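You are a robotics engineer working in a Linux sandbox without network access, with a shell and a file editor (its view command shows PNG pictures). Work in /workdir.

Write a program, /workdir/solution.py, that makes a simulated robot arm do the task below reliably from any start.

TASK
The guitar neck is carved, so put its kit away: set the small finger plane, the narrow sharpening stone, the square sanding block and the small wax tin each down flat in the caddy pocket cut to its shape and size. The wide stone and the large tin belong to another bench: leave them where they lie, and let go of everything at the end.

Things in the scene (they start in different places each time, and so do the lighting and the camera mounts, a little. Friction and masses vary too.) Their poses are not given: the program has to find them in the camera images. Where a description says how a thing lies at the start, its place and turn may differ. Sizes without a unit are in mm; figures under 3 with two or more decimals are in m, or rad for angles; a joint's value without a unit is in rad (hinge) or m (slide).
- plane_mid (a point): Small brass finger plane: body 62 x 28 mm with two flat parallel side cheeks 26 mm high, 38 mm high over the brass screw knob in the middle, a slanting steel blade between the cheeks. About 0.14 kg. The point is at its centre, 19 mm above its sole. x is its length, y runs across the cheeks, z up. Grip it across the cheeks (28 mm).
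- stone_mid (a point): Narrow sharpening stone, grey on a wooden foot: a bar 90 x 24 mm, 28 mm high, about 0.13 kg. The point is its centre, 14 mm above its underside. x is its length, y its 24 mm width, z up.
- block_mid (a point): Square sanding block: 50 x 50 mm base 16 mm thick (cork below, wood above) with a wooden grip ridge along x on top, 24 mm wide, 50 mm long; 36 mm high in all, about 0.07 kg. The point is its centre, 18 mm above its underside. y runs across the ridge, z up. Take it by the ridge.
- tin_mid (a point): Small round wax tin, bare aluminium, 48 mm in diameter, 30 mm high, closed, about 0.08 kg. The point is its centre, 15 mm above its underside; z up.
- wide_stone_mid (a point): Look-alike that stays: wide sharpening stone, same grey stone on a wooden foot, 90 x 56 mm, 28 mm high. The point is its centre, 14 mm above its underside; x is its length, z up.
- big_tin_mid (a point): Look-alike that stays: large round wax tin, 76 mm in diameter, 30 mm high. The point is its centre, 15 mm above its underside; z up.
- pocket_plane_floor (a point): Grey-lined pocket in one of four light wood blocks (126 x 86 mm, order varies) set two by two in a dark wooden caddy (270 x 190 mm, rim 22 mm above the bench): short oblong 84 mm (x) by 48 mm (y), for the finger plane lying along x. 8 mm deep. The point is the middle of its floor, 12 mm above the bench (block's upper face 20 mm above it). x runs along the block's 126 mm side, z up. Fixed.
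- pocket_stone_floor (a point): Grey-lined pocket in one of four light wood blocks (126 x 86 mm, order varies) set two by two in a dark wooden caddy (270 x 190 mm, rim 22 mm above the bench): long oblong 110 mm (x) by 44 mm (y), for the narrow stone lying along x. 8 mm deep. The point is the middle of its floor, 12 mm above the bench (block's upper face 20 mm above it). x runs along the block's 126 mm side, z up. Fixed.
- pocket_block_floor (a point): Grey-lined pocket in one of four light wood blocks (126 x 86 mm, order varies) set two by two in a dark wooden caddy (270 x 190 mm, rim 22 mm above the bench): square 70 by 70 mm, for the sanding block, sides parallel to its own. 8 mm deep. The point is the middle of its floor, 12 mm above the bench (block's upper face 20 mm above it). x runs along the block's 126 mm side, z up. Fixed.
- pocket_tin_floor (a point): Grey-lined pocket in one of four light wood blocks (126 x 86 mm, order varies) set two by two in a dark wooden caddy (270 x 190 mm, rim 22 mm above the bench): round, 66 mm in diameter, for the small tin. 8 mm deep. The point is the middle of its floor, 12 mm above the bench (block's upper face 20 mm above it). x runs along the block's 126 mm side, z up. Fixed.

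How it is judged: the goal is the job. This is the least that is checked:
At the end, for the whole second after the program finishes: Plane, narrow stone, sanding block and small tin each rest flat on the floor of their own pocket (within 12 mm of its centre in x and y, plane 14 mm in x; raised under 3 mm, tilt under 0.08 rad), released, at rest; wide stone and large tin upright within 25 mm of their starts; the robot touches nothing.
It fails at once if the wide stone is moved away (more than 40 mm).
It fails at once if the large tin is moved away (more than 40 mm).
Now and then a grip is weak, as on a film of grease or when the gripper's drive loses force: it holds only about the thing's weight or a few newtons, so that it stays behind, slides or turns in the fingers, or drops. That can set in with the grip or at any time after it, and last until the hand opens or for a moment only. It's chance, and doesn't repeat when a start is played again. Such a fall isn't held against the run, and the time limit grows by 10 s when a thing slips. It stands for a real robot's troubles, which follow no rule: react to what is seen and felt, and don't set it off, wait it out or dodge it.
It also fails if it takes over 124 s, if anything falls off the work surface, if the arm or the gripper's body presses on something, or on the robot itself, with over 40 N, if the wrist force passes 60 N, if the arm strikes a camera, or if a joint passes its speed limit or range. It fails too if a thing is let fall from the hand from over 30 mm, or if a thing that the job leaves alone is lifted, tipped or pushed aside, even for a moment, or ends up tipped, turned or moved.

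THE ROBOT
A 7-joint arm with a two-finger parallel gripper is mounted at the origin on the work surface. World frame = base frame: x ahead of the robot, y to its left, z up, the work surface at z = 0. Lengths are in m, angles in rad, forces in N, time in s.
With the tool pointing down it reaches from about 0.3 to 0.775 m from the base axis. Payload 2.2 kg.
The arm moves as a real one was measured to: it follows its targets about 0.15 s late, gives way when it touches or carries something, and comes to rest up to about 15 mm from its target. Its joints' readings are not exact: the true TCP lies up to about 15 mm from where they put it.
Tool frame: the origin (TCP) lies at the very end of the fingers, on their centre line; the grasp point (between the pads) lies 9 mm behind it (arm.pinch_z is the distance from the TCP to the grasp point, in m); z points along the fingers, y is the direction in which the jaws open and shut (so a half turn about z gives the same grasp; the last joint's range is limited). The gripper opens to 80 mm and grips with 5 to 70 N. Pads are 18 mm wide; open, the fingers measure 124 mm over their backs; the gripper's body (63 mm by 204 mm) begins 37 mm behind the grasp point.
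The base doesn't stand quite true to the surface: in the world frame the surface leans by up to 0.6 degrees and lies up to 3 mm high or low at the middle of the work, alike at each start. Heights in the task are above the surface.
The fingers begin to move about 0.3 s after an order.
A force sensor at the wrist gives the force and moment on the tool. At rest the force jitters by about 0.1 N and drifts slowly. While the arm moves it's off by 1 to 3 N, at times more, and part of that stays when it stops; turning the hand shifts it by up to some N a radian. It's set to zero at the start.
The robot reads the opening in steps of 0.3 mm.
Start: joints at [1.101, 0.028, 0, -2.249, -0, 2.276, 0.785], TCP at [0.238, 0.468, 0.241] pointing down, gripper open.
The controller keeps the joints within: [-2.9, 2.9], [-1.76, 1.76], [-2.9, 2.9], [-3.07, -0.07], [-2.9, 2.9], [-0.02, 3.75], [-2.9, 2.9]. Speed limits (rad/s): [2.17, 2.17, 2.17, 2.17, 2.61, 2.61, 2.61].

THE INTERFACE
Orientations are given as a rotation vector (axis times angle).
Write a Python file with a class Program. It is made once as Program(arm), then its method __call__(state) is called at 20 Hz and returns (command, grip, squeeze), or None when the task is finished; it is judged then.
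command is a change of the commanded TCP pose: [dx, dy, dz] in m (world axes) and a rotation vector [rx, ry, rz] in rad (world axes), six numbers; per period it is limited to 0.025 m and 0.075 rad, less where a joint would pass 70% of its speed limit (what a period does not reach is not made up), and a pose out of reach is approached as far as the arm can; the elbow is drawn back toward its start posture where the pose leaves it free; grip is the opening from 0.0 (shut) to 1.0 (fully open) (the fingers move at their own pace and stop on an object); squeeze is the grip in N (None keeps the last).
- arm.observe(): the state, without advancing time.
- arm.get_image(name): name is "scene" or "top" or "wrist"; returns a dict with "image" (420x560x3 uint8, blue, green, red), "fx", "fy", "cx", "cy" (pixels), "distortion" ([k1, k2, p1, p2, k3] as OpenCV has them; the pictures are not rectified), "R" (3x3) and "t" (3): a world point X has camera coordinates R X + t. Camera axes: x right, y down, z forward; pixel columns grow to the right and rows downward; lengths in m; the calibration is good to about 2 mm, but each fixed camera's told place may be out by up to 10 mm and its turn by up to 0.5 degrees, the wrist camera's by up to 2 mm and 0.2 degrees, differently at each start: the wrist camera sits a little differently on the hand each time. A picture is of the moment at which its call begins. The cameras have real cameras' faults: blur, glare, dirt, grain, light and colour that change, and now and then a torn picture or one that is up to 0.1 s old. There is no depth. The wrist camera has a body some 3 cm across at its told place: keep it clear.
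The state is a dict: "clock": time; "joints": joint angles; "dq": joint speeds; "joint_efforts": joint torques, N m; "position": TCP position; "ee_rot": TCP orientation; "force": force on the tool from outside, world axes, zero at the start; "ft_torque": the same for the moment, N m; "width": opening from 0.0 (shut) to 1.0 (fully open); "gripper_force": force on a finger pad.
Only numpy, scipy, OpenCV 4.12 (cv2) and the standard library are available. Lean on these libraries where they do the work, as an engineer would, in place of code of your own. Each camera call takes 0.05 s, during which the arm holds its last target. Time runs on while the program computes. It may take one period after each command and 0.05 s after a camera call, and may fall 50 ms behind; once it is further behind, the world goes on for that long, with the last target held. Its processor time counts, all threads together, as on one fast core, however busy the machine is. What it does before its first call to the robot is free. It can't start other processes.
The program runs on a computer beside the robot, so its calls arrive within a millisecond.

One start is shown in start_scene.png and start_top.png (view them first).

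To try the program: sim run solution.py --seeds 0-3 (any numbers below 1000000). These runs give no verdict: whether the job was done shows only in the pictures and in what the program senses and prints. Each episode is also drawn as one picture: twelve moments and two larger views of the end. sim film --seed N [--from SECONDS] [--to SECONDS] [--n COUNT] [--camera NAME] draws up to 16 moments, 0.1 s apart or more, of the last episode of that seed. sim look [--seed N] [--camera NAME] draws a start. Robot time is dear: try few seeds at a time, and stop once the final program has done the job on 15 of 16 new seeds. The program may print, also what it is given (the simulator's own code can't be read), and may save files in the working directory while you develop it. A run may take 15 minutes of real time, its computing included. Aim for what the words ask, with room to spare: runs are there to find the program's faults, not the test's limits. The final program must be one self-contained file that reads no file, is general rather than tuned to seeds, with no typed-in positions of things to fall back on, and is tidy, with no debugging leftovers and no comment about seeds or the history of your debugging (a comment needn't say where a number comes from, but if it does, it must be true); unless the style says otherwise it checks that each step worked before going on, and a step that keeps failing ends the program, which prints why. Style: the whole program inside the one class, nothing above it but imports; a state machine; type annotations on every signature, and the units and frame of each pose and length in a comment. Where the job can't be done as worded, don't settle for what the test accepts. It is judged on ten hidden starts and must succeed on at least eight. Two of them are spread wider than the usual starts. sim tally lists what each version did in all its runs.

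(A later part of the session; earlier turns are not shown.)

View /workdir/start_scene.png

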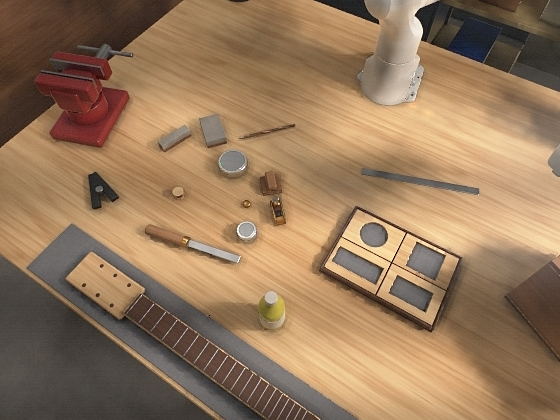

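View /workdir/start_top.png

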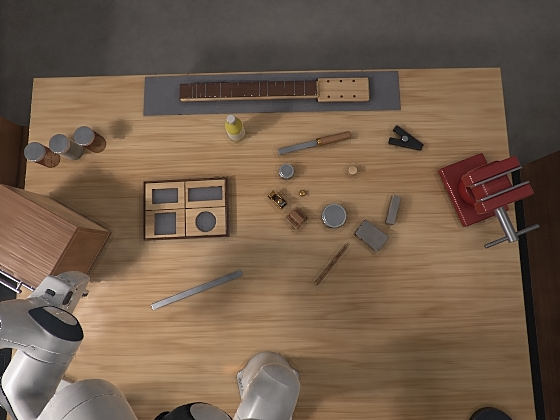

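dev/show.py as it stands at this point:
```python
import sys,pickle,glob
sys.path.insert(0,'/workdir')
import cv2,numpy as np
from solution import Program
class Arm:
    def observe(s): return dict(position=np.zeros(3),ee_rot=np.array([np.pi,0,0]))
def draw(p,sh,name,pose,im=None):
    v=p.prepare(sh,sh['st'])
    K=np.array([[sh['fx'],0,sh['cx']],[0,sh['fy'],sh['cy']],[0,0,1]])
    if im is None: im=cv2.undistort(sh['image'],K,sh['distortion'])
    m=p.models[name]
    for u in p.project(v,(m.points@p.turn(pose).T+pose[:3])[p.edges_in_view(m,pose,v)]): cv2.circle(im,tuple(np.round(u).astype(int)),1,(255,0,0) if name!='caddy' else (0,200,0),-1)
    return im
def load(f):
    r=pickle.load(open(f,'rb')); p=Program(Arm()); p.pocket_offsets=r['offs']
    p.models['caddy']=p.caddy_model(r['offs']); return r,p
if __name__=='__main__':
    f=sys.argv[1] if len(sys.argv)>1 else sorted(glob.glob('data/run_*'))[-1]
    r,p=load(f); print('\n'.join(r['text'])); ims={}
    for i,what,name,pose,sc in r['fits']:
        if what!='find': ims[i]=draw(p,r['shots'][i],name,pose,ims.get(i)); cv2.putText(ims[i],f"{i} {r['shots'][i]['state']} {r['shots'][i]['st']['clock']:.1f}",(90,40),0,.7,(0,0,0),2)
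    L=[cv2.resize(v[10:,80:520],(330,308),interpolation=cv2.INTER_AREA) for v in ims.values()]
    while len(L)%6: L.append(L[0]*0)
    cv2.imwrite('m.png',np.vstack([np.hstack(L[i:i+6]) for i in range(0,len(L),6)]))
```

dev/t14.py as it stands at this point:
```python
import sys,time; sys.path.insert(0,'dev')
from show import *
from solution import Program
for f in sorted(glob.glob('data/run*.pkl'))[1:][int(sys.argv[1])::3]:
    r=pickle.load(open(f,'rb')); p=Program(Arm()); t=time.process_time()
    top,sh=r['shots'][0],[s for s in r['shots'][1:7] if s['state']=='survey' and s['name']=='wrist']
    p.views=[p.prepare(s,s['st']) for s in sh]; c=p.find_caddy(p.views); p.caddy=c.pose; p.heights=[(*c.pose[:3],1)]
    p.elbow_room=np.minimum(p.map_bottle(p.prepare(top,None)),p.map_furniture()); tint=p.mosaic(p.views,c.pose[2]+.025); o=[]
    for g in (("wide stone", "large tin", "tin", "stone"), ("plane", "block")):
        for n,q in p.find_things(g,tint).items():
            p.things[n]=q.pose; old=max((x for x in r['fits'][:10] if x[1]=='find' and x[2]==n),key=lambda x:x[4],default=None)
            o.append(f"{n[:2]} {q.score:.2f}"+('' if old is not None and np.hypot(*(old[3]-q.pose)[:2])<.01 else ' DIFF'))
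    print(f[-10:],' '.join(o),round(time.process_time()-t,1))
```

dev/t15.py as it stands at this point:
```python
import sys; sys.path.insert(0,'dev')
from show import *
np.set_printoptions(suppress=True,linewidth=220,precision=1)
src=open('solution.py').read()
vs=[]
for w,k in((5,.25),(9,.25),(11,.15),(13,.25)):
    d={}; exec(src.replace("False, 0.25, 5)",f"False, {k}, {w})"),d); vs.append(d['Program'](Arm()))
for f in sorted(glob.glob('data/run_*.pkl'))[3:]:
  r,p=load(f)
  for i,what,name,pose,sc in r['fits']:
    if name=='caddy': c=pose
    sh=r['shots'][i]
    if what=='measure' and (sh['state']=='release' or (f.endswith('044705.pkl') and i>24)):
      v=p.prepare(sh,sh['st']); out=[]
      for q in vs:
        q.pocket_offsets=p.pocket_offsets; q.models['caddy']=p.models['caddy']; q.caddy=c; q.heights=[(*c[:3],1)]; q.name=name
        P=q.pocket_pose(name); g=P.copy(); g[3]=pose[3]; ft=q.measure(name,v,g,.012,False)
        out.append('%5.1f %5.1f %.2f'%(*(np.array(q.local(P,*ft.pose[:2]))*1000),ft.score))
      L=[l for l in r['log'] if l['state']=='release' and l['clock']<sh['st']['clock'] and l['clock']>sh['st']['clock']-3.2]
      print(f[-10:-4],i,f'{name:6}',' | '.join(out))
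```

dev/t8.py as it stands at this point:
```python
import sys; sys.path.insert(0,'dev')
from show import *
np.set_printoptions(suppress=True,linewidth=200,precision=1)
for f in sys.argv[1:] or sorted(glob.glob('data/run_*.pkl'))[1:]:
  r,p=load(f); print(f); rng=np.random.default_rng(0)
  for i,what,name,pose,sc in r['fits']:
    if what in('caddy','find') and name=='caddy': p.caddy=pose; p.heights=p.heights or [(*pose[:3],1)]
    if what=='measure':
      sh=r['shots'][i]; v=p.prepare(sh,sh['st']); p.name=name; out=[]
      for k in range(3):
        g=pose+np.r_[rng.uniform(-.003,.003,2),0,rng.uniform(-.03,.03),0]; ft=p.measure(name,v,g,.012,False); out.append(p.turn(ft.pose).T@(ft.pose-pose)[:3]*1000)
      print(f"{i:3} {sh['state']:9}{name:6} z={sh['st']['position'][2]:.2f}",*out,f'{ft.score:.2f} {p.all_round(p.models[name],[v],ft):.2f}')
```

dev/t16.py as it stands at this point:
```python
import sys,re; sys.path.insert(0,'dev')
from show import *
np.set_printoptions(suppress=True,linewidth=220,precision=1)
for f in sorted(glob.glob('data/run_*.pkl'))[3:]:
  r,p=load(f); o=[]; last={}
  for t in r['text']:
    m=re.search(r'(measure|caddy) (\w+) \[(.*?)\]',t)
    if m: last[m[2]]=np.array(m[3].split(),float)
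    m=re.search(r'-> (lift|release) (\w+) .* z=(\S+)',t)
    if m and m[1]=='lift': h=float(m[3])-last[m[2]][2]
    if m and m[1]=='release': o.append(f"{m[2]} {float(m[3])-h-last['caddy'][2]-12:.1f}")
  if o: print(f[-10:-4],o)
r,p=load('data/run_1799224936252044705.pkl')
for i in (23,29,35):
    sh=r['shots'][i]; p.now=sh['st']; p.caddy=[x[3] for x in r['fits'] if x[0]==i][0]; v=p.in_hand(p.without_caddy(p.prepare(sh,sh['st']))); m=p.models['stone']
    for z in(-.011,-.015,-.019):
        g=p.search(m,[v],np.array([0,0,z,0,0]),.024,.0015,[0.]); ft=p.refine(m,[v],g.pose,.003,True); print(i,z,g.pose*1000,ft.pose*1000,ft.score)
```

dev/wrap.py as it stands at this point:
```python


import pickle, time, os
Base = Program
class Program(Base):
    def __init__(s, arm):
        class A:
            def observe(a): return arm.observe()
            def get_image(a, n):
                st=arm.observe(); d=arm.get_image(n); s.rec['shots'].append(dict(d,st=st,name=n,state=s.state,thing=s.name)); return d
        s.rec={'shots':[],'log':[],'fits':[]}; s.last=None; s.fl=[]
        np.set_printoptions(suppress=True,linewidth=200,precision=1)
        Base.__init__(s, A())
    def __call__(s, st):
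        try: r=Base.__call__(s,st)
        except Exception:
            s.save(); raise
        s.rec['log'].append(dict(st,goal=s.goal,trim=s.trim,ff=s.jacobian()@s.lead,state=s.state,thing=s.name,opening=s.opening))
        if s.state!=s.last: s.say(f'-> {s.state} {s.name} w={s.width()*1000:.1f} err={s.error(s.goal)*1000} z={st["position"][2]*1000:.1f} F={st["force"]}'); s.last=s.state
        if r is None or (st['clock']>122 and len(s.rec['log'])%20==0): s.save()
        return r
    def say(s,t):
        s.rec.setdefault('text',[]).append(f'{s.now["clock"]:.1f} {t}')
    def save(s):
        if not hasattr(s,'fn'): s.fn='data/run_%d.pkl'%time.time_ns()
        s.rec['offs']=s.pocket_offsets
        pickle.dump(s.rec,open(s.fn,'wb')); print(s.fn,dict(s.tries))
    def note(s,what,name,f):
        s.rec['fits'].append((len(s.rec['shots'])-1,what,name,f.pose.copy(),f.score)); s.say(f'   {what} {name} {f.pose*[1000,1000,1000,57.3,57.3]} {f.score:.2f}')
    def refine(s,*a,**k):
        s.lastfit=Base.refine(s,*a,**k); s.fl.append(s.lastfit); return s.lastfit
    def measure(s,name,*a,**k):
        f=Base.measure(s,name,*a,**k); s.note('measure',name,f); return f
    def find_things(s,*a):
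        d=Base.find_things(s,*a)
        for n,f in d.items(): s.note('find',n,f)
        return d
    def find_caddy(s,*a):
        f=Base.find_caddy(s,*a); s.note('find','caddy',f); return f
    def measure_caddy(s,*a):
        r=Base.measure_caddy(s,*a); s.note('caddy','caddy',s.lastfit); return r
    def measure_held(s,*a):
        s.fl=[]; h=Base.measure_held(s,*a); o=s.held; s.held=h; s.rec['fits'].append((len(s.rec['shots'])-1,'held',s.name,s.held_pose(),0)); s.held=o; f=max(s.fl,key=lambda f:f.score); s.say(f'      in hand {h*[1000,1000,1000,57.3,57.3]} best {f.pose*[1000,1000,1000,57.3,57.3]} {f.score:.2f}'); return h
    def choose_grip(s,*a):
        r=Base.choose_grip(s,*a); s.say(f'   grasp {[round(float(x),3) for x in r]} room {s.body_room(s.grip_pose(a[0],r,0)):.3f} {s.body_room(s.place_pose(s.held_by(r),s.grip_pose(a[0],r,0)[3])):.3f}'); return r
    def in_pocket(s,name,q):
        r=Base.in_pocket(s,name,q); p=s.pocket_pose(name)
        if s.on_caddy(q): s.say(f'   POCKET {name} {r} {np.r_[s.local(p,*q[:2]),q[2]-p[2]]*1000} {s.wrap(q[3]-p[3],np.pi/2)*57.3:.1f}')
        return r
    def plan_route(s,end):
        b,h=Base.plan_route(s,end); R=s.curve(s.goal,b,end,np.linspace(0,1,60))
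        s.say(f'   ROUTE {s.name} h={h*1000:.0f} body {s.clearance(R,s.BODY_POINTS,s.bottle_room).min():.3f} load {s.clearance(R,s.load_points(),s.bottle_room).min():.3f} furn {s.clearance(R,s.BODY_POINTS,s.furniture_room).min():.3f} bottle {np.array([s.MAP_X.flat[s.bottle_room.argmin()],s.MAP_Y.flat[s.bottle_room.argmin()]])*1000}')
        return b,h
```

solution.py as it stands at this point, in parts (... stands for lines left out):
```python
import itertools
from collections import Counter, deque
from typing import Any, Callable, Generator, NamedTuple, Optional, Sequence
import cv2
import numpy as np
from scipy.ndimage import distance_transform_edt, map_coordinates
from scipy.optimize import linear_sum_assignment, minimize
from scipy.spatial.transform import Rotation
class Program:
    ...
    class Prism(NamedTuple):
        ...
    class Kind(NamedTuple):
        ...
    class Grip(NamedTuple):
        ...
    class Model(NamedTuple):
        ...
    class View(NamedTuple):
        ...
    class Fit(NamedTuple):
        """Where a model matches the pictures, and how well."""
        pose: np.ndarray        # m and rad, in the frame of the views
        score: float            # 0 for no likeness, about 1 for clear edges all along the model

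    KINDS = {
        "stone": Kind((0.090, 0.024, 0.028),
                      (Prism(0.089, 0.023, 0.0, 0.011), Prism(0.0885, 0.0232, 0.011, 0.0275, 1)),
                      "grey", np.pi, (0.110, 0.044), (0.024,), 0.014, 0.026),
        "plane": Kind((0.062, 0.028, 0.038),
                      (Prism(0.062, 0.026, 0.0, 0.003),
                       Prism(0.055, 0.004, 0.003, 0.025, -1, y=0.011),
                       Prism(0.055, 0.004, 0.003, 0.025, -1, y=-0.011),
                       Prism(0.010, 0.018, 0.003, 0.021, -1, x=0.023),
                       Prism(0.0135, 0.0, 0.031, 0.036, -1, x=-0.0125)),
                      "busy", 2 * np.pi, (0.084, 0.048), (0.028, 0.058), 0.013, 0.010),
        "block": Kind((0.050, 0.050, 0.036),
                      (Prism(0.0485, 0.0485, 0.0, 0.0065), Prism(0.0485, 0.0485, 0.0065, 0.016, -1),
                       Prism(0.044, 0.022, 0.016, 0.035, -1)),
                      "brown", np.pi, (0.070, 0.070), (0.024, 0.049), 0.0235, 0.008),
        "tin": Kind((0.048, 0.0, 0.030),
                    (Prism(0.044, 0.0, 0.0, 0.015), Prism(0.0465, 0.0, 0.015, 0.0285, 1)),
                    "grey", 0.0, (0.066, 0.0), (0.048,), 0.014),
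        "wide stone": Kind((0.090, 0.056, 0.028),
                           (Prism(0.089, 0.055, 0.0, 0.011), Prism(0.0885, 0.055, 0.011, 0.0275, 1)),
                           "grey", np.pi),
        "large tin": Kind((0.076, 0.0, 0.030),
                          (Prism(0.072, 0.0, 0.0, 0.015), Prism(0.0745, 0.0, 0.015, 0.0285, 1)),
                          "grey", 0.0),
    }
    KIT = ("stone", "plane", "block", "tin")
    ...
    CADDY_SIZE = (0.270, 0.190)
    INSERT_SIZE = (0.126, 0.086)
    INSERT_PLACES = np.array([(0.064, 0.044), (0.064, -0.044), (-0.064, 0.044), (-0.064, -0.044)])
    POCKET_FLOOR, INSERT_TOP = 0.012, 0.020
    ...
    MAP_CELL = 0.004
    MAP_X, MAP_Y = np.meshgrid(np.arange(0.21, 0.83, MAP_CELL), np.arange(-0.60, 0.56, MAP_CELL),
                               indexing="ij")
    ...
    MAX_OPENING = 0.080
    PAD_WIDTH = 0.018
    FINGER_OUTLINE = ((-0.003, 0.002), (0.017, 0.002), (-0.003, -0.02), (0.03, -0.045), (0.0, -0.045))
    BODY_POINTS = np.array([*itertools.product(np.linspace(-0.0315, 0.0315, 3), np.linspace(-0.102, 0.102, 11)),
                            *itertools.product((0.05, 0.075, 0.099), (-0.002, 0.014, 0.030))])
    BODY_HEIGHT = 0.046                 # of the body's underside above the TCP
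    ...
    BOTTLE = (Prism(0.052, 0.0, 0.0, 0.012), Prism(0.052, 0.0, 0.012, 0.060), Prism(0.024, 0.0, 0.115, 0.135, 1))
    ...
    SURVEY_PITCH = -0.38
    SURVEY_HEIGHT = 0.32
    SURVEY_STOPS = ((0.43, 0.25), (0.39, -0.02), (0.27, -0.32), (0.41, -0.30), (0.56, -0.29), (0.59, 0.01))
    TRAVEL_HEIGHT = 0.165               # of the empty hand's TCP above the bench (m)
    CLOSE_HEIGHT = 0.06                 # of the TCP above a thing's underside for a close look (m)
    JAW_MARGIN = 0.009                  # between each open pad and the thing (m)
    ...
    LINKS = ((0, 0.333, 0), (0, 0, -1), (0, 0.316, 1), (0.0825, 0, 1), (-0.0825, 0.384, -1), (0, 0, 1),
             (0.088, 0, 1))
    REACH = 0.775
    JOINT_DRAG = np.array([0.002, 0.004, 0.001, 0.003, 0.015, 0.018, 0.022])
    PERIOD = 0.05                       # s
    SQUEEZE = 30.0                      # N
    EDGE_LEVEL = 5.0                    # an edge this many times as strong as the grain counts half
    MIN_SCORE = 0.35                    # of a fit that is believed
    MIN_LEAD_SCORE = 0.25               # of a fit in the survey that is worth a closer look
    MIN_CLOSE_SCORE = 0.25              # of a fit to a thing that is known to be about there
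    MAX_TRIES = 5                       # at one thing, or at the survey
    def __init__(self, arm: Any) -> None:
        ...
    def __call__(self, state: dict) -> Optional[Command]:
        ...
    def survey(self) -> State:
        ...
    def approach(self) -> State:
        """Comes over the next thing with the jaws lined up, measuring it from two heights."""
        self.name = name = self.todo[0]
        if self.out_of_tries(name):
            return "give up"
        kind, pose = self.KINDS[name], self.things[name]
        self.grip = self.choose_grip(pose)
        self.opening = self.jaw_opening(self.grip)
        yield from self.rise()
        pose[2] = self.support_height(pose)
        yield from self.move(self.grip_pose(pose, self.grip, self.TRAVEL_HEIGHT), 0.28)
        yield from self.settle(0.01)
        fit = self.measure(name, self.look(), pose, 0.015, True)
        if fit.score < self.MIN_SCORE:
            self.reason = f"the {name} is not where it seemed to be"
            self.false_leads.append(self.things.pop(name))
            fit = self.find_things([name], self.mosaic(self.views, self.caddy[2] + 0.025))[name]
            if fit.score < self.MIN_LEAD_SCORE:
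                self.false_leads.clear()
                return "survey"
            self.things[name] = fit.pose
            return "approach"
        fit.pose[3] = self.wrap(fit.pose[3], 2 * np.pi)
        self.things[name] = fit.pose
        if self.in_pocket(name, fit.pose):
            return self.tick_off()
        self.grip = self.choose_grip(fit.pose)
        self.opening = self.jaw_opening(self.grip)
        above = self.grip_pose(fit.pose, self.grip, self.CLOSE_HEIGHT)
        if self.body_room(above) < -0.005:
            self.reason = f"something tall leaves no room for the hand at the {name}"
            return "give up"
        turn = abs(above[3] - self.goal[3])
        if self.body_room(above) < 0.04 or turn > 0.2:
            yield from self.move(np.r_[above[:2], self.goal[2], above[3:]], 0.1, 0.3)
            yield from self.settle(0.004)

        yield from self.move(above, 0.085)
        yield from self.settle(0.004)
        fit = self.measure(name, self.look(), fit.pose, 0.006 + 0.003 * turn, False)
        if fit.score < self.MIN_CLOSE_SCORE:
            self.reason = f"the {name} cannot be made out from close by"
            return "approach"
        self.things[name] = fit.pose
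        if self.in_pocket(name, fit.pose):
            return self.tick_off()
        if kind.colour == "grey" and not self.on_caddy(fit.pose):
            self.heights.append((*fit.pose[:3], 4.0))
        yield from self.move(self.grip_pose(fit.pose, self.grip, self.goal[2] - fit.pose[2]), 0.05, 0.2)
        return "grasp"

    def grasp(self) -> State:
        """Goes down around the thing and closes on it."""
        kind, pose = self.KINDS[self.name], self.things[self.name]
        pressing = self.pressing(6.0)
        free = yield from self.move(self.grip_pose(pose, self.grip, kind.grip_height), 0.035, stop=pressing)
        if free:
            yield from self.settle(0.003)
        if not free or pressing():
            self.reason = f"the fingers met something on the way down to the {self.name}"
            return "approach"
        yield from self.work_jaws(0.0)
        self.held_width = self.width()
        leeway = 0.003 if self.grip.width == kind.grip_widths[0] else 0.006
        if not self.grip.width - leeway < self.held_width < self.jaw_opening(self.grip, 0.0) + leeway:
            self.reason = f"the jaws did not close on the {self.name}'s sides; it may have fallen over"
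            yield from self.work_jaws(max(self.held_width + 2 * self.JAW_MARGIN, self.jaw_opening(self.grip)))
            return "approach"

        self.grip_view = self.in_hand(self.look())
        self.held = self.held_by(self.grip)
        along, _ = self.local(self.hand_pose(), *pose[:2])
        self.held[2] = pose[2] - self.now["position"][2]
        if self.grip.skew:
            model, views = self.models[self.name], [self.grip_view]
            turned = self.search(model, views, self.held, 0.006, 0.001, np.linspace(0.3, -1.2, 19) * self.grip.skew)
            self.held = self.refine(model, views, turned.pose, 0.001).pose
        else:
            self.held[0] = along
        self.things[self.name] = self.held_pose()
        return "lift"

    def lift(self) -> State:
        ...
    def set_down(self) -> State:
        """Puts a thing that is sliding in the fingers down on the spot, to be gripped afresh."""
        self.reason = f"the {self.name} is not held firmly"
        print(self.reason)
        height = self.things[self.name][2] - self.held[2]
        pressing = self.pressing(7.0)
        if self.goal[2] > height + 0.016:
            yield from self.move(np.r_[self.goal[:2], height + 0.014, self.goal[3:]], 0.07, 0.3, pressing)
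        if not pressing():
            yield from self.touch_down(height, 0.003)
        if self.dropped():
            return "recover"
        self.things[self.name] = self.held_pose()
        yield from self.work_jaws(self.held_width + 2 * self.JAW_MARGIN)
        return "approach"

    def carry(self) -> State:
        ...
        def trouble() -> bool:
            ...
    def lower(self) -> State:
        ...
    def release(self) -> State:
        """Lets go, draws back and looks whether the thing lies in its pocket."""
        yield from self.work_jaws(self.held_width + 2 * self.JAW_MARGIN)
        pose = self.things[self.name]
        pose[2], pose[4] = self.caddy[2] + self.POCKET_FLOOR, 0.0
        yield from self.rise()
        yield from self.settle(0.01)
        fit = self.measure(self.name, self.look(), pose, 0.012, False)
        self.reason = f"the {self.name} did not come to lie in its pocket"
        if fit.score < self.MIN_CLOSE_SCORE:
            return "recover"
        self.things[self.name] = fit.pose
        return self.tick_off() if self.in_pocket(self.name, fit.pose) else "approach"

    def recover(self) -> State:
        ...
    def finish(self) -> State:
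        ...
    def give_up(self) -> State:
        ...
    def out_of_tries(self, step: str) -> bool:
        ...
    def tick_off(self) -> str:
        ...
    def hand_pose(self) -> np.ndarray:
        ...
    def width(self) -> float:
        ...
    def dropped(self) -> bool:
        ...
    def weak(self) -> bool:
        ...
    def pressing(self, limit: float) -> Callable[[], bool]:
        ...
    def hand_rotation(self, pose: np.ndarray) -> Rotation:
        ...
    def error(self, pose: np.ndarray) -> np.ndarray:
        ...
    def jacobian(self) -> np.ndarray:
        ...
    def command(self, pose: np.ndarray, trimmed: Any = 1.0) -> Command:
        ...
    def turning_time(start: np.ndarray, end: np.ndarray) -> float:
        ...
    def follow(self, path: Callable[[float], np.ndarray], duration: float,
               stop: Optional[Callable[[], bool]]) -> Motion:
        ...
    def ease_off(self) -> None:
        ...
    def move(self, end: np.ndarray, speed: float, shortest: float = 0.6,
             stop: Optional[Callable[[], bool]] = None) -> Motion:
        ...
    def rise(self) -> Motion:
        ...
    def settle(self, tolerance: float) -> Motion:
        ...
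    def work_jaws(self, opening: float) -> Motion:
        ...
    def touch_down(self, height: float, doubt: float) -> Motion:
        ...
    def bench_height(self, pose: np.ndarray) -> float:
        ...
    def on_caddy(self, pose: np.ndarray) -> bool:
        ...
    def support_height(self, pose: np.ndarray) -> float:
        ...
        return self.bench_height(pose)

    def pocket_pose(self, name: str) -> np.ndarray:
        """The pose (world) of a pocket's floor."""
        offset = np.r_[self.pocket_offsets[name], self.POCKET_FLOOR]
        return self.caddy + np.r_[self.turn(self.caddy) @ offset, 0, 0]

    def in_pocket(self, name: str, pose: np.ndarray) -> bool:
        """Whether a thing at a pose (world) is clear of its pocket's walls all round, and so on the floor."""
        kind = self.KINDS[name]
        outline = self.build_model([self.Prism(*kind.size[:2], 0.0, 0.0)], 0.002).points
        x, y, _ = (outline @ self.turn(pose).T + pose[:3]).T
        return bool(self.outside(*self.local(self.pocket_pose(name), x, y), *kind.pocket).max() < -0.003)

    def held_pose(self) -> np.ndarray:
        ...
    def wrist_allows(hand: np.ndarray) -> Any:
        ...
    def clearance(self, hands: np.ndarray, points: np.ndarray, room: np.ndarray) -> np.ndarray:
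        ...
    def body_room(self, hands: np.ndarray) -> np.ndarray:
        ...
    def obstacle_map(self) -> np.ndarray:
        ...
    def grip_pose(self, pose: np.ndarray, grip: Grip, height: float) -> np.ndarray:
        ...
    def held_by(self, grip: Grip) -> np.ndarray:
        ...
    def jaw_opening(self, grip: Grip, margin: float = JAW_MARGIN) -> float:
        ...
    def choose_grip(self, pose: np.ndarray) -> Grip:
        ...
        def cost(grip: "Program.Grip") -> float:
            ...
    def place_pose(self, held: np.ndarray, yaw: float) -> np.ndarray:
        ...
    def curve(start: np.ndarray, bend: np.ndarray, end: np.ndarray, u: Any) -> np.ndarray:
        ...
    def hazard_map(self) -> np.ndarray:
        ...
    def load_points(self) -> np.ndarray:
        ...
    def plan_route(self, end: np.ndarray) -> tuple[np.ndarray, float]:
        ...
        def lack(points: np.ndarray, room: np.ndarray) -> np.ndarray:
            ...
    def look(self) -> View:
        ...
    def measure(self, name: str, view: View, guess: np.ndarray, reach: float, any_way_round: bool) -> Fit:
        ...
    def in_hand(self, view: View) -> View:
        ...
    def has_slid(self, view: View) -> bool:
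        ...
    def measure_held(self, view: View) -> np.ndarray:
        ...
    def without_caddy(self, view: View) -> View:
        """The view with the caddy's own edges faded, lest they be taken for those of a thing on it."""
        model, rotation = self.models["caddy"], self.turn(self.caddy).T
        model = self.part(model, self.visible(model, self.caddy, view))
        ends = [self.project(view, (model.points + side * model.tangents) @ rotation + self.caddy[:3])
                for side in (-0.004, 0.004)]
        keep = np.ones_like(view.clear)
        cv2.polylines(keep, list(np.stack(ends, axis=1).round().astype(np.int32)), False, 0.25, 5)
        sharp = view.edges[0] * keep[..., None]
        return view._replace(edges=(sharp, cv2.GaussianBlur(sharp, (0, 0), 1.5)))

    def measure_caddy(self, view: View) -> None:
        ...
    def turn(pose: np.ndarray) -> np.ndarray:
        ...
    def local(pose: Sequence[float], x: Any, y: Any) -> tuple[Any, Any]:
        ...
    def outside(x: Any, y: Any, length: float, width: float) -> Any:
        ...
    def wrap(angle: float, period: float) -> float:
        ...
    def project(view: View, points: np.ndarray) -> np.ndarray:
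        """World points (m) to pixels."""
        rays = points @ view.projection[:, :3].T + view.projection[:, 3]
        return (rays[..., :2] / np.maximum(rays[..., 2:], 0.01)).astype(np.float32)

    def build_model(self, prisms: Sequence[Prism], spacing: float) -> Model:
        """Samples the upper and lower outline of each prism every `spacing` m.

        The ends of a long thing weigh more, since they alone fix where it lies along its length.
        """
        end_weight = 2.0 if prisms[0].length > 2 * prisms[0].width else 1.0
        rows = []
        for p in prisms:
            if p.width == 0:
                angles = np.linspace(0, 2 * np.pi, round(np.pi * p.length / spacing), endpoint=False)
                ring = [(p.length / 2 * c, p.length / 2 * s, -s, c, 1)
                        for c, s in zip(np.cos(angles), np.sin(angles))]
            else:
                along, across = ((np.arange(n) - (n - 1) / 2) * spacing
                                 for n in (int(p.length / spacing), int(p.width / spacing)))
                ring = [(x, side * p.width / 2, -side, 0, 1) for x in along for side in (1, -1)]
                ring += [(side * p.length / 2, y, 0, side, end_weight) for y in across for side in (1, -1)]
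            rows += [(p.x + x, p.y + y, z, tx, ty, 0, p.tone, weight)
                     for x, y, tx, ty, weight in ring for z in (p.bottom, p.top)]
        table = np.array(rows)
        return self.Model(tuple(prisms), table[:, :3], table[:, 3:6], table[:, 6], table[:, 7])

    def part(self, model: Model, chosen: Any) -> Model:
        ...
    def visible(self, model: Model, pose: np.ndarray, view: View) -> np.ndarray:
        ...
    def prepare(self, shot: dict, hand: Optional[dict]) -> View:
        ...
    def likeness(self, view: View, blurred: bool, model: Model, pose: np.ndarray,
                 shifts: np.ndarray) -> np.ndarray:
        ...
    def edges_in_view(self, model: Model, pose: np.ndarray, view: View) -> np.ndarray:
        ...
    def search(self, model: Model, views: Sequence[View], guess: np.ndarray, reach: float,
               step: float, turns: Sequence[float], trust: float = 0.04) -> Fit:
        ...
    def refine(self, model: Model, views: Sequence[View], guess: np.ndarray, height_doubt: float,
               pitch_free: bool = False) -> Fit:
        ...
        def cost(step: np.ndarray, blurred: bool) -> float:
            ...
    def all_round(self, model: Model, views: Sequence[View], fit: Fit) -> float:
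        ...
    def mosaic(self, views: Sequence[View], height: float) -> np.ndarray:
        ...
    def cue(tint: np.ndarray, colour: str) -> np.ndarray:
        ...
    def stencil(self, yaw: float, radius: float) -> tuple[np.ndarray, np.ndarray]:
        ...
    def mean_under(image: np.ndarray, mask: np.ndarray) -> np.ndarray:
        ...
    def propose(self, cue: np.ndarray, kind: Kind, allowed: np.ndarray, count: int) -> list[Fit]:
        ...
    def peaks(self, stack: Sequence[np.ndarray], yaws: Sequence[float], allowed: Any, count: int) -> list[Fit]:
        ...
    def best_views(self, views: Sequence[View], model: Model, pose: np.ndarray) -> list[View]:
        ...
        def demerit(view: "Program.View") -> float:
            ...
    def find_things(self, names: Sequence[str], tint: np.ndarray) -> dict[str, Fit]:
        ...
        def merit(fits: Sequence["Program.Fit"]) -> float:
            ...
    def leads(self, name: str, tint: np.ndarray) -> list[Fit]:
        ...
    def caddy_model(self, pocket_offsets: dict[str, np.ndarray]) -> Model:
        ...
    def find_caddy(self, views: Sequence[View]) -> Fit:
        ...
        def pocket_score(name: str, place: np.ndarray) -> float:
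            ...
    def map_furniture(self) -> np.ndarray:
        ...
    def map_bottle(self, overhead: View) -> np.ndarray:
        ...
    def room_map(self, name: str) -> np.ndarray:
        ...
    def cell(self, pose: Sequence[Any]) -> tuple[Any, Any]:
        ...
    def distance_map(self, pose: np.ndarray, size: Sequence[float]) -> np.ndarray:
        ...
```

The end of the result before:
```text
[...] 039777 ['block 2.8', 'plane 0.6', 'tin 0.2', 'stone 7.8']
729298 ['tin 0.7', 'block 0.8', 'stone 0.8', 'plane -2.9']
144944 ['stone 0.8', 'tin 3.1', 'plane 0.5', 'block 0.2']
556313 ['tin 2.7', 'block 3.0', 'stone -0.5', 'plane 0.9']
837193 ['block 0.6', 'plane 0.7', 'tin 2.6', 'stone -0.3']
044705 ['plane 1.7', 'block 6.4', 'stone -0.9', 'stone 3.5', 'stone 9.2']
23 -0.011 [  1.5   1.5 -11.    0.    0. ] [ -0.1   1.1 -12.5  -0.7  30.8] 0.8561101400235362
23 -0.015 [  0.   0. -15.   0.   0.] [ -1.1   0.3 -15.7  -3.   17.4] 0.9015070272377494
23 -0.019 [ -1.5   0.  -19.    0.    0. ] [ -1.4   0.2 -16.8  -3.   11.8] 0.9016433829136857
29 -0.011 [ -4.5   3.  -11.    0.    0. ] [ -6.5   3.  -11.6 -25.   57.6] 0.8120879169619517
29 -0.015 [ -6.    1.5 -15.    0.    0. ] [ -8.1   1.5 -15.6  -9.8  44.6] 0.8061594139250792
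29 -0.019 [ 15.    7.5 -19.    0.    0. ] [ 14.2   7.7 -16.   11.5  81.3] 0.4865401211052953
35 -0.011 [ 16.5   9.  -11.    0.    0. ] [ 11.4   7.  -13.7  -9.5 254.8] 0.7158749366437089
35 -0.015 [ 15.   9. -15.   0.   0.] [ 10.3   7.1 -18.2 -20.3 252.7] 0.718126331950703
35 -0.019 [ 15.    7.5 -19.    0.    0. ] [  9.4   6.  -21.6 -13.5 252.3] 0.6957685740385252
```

```bash
cd /workdir && cat > dev/t17.py <<'E'
import sys; sys.path.insert(0,'dev')
from show import *
np.set_printoptions(suppress=True,linewidth=220,precision=1)
src=open('solution.py').read()
vs=[]
for w,k,mode in((5,.25,0),(9,.25,0),(9,.25,1),(5,.25,2),(9,.25,2),(9,.25,3),(9,.0,3)):
    d={}; exec(src.replace("False, 0.25, 5)",f"False, {k}, {w})"),d); q=d['Program'](Arm()); m=q.models['stone']; t=m.tones.copy()
    z=m.points[:,2]
    if mode in(1,3): t[z==0]=-1
    if mode in(2,3): t[z>.02]=0
    q.models['stone']=m._replace(tones=t); vs.append(q)
for f in sorted(glob.glob('data/run_*.pkl'))[3:]:
  r,p=load(f)
  for i,what,name,pose,sc in r['fits']:
    if name=='caddy': c=pose
    sh=r['shots'][i]
    if what=='measure' and name=='stone' and (sh['state']=='release' or (f.endswith('044705.pkl') and i>24)):
      v=p.prepare(sh,sh['st']); out=[]
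      truth={30:-8.5,31:-8.5,32:-8,36:-18,37:-18,38:-18}.get(i,0) if f.endswith('044705.pkl') else 0
      for q in vs:
        q.pocket_offsets=p.pocket_offsets; q.models['caddy']=p.models['caddy']; q.caddy=c; q.name=name
        P=q.pocket_pose(name); vv=q.without_caddy(v); m=q.models['stone']; m=q.part(m,q.visible(m,P,vv))
        g=P.copy(); g[3]=pose[3]
        xs=np.arange(-24,25.); ys=np.arange(-5,5.1,1); S=np.array([(x,y,0) for x in xs for y in ys])/1000@q.turn(P).T
        sc=q.likeness(vv,True,m,g,S).reshape(len(xs),-1).max(1); near=np.abs(xs-truth)<4.5
        out.append('%5.0f %5.2f'%(xs[sc.argmax()],sc[near].max()-sc[np.abs(xs-truth)>6].max()))
      print(f[-10:-4],i,truth,'\t',' | '.join(out))
E
export OMP_NUM_THREADS=1 OPENBLAS_NUM_THREADS=1; python3 dev/t17.py
```

```text
049501 14 0 	     0  0.16 |     0  0.15 |     0  0.21 |     0  0.12 |     0  0.12 |     0  0.17 |     0  0.17
293025 11 0 	     1  0.14 |     1  0.11 |     1  0.17 |     1  0.08 |     1  0.10 |     1  0.17 |     1  0.16
364765 11 0 	    12 -0.05 |    12 -0.05 |    12 -0.05 |   -21 -0.07 |    12 -0.03 |    12 -0.03 |    12 -0.04
455076 11 0 	    -2  0.11 |    -2  0.12 |    -2  0.18 |    -2  0.07 |    -2  0.09 |    -2  0.16 |    -2  0.14
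556583 11 0 	     0  0.12 |     0  0.12 |     0  0.12 |     0  0.06 |     0  0.06 |     0  0.06 |     0  0.04
541807 14 0 	     0  0.25 |     0  0.28 |     0  0.35 |    -1  0.18 |    -1  0.21 |     0  0.27 |     0  0.26
727503 11 0 	     0  0.11 |     0  0.12 |     0  0.18 |     0  0.05 |     0  0.07 |     0  0.13 |     0  0.13
187217 16 0 	    10 -0.01 |     1  0.01 |     1  0.02 |     9 -0.02 |     9 -0.01 |     9 -0.01 |     9 -0.02
784778 17 0 	    -1  0.05 |    -1  0.07 |    -1  0.14 |     5  0.01 |     5  0.05 |    -1  0.12 |    -1  0.12
445722 43 0 	    -1  0.00 |     0  0.05 |     0  0.12 |     5 -0.01 |     5  0.03 |     0  0.09 |     0  0.09
575648 38 0 	     0  0.02 |     0  0.08 |     0  0.15 |     5  0.01 |     5  0.06 |     0  0.11 |     0  0.10
245469 29 0 	    -1  0.16 |    -1  0.22 |     0  0.29 |     0  0.08 |     0  0.15 |     0  0.23 |     0  0.22
663266 23 0 	     2  0.06 |     2  0.09 |     2  0.09 |     1  0.02 |     1  0.04 |     1  0.04 |     4  0.04
039777 29 0 	     0  0.08 |     0  0.17 |     1  0.22 |     0  0.03 |     0  0.11 |     1  0.17 |     1  0.18
729298 23 0 	     0  0.19 |     1  0.25 |     1  0.33 |     0  0.15 |     0  0.20 |     1  0.27 |     1  0.28
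144944 11 0 	     1  0.13 |     1  0.21 |     1  0.28 |     0  0.06 |     0  0.14 |     1  0.20 |     1  0.20
556313 24 0 	   -10 -0.00 |     2  0.02 |     1  0.02 |     1  0.00 |     1  0.01 |     1  0.02 |     5  0.01
837193 32 0 	     0  0.00 |     0  0.08 |     0  0.15 |     7 -0.04 |    -1  0.03 |     0  0.10 |     0  0.11
044705 24 0 	     7 -0.10 |     7 -0.04 |     0  0.02 |     7 -0.09 |     6 -0.03 |     6  0.01 |     6  0.02
044705 25 0 	     8 -0.03 |     0  0.07 |     0  0.12 |     7 -0.06 |    -1  0.02 |     0  0.08 |     0  0.11
044705 26 0 	     0  0.08 |     0  0.09 |     0  0.15 |     8 -0.02 |     8 -0.00 |     0  0.06 |     0  0.07
044705 30 -8.5 	     7 -0.14 |     7 -0.07 |    -8  0.00 |     7 -0.12 |     6 -0.07 |    -8  0.02 |    -8  0.02
044705 31 -8.5 	     7 -0.04 |    -8  0.02 |    -8  0.10 |     6 -0.04 |    -9  0.00 |    -8  0.08 |    -8  0.08
044705 32 -8 	    -8  0.07 |    -8  0.05 |    -8  0.12 |    -8  0.04 |    -8  0.04 |    -8  0.11 |    -8  0.11
044705 36 -18 	     7 -0.14 |     6 -0.10 |     7 -0.04 |     7 -0.13 |     6 -0.09 |     6 -0.01 |     6 -0.02
044705 37 -18 	     7 -0.10 |     6 -0.04 |   -18  0.01 |     7 -0.09 |     6 -0.05 |   -17  0.01 |   -17  0.00
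044705 38 -18 	   -22  0.00 |   -22  0.01 |   -16  0.05 |     9 -0.03 |     8 -0.01 |   -16  0.04 |   -16  0.03
```

```bash
cd /workdir && cp solution.py dev/v_600.py && python3 - <<'E'
exec(open('dev/ed.py').read())
rep("False, 0.25, 5)","False, 0.25, 9)")
rep('''"""The view with the caddy's own edges faded, lest they be taken for those of a thing on it."""''','''"""The view with the caddy's edges and their shadows faded, lest they be taken for a thing's."""''')
rep("(Prism(0.089, 0.023, 0.0, 0.011), Prism(0.0885, 0.0232, 0.011, 0.0275, 1)),","(Prism(0.089, 0.023, 0.0, 0.011, -1), Prism(0.0885, 0.0232, 0.011, 0.0275, 1)),")
rep('''            rows += [(p.x + x, p.y + y, z, tx, ty, 0, p.tone, weight)
                     for x, y, tx, ty, weight in ring for z in (p.bottom, p.top)]
''','''            capped = any(other.bottom == p.top and other.tone > 0 for other in prisms)
            rows += [(p.x + x, p.y + y, z, tx, ty, 0, tone, weight) for x, y, tx, ty, weight in ring
                     for z, tone in ((p.bottom, p.tone), (p.top, 0 if capped else p.tone))]
''')
rep('''        The ends of a long thing weigh more, since they alone fix where it lies along its length.
''','''        The ends of a long thing weigh more, since they alone fix where it lies along its length.
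        Where a grey prism caps another, their common edge has the grey one's tone.
''')
rep('''    def in_pocket(self, name: str, pose: np.ndarray) -> bool:
        """Whether a thing at a pose (world) is clear of its pocket's walls all round, and so on the floor."""''','''    def in_pocket(self, name: str, pose: np.ndarray, margin: float = 0.003) -> bool:
        """Whether a thing at a pose (world) is `margin` (m) clear of its pocket's walls, and so on the floor."""''')
rep(".max() < -0.003)",".max() < -margin)")
rep('''            if self.in_pocket(name, fit.pose):
                break
''','''            if self.in_pocket(name, fit.pose, 0.0):
                break
''')
rep('''        self.things[self.name] = self.held_pose()
        return "release"
''','''        self.things[self.name] = self.held_pose()
        return "release"
''')
rep('''        """Lets go, draws back and looks whether the thing lies in its pocket."""
        yield from self.work_jaws(self.held_width + 2 * self.JAW_MARGIN)
        pose = self.things[self.name]
        pose[2], pose[4] = self.caddy[2] + self.POCKET_FLOOR, 0.0
''','''        """Lets go, draws back and looks whether the thing lies in its pocket.

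        Unless it was felt to come down as far as the floor, it must be seen well clear of the walls.
        """
        yield from self.work_jaws(self.held_width + 2 * self.JAW_MARGIN)
        pose, floor = self.things[self.name], self.caddy[2] + self.POCKET_FLOOR
        margin = 0.0005 if pose[2] < floor + 0.005 else 0.003
        pose[2], pose[4] = floor, 0.0
''')
rep("if self.in_pocket(self.name, fit.pose) else","if self.in_pocket(self.name, fit.pose, margin) else")
save()
s=open('dev/wrap.py').read()
s=s.replace("def in_pocket(s,name,q):\n        r=Base.in_pocket(s,name,q)","def in_pocket(s,name,q,*a):\n        r=Base.in_pocket(s,name,q,*a)")
open('dev/wrap.py','w').write(s)
E
cat > dev/t18.py <<'E'
import sys; sys.path.insert(0,'dev')
from show import *
np.set_printoptions(suppress=True,linewidth=220,precision=1)
worst=[]
for f in sorted(glob.glob('data/run_*.pkl'))[3:]:
  r,p=load(f); o=[]
  for i,what,name,pose,sc in r['fits']:
    if name=='caddy': c=pose
    sh=r['shots'][i]
    if what=='measure' and name=='stone':
      v=p.prepare(sh,sh['st']); p.caddy=c; p.heights=[(*c[:3],1)]; p.name=name
      if p.on_caddy(pose):
        P=p.pocket_pose(name); g=P.copy(); g[3]=pose[3]; ft=p.measure(name,v,g,.012,False); o.append('[P %.1f %.1f %.2f]'%(*(np.array(p.local(P,*ft.pose[:2]))*1000),ft.score))
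      else:
        p.heights=[(*pose[:3],1)]; ft=p.measure(name,v,pose+[.003,-.003,0,.03,0],.012,False); o.append('(%.1f %.1f %.1f %.2f/%.2f)'%(*(p.turn(pose).T@(ft.pose-pose)[:3]*1000),ft.score,sc))
  if o: print(f[-10:-4],*o)
E
export OMP_NUM_THREADS=1 OPENBLAS_NUM_THREADS=1; python3 dev/t18.py & for i in 0 1 2; do python3 dev/t14.py $i > dev/o$i.txt & done; wait; cat dev/o[012].txt | grep DIFF;  cat dev/o[012].txt | grep -o 'st [0-9.]*' | sort | head -3
```

```text
049501 (0.9 0.2 1.4 1.16/1.23) (-0.0 0.0 -0.1 1.30/1.27) (0.7 0.3 1.4 1.14/1.20) (-0.5 -0.0 -0.5 1.27/1.27) [P 0.6 -2.5 0.66]
293025 (0.0 0.0 0.2 1.08/1.07) (-0.5 0.0 -0.6 1.11/1.07) [P 1.7 -2.8 0.63]
364765 (-0.2 0.1 0.0 1.26/1.26) (0.1 -0.1 0.0 1.32/1.28) [P -0.1 -1.2 0.80]
455076 (0.2 0.0 0.4 1.23/1.19) (-0.0 -0.0 -0.0 1.31/1.23) [P -1.6 -3.4 0.68]
556583 (-0.6 -0.0 1.1 1.13/1.16) (0.1 0.0 0.0 1.21/1.16) [P -0.1 -1.0 0.88]
541807 (0.6 0.1 1.0 1.13/1.18) (0.0 -0.0 0.1 1.31/1.27) (0.6 0.1 0.7 1.12/1.17) (-0.1 -0.0 -0.1 1.28/1.24) [P -0.3 0.1 0.79]
727503 (0.3 0.2 0.4 0.97/1.04) (0.0 0.1 0.2 1.01/0.91) [P -0.2 -1.8 0.82]
187217 (1.2 0.1 1.5 1.18/1.23) (-0.0 0.0 -0.0 1.30/1.25) (0.1 -0.3 0.2 1.08/1.08) (0.1 -0.2 0.1 1.08/1.08) (0.6 -2.8 4.5 0.40/0.36) (-0.9 -0.0 1.6 1.18/1.21) (0.8 0.2 -0.6 1.27/1.23) [P -1.1 -1.8 0.72] [P -0.9 -2.1 0.75]
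784778 (0.3 0.0 0.6 1.20/1.25) (-0.2 0.0 -0.2 1.30/1.26) [P 9.4 -6.8 0.36] [P -0.7 -4.0 -0.02] [P 3.2 -3.8 -0.00] [P 11.8 -6.1 0.30] [P 4.8 -6.5 0.40] [P -0.5 -0.2 0.57]
445722 (0.4 0.1 0.6 1.29/1.31) (-0.1 -0.0 0.1 1.43/1.36) [P -0.2 -1.1 0.80]
575648 (0.5 0.1 0.8 1.17/1.20) (-0.1 -0.1 -0.2 1.29/1.26) [P 0.2 -1.4 0.70]
245469 (1.8 0.1 2.5 1.21/1.23) (-0.1 0.0 -0.0 1.32/1.27) [P -0.4 -1.4 0.59]
663266 (-0.3 -0.0 0.6 1.26/1.22) (-0.0 0.0 0.0 1.30/1.23) [P 0.5 -1.3 0.95]
039777 (0.4 0.1 0.8 1.28/1.25) (-0.0 -0.1 -0.1 1.39/1.31) [P 0.4 -1.6 0.84]
729298 (1.8 0.2 2.9 1.21/1.23) (0.0 0.0 0.1 1.32/1.27) [P 0.7 -1.5 0.64]
144944 (0.2 0.1 0.1 1.13/1.17) (-0.1 0.0 0.0 1.30/1.24) [P 0.7 -4.1 0.77]
556313 (-0.2 -0.0 0.3 1.16/1.12) (0.1 -0.0 -0.1 1.21/1.17) [P 0.2 -1.7 0.62]
837193 (1.2 0.2 1.9 1.17/1.20) (-0.1 -0.0 -0.0 1.32/1.25) [P -0.5 -2.0 0.79]
044705 (1.4 0.1 1.5 1.18/1.22) (-0.1 0.0 0.0 1.27/1.24) [P -0.5 -1.4 0.88] [P -0.5 -1.6 0.87] [P 0.2 -1.0 0.89] [P -8.4 -1.7 0.89] [P -8.4 -2.0 0.89] [P -7.9 -1.6 0.85] [P 7.4 -1.9 0.66] [P 6.9 -2.5 0.67] [P 8.6 -2.3 0.54]
681521.pkl wi 1.40 la 1.34 ti 1.68 st 1.33 pl 0.94 DIFF bl 0.67 DIFF 3.1
656914.pkl wi 1.41 DIFF la 1.53 DIFF ti 1.33 DIFF st 1.13 DIFF pl 0.82 DIFF bl 0.62 DIFF 3.1
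st 1.06
st 1.10
st 1.13
```

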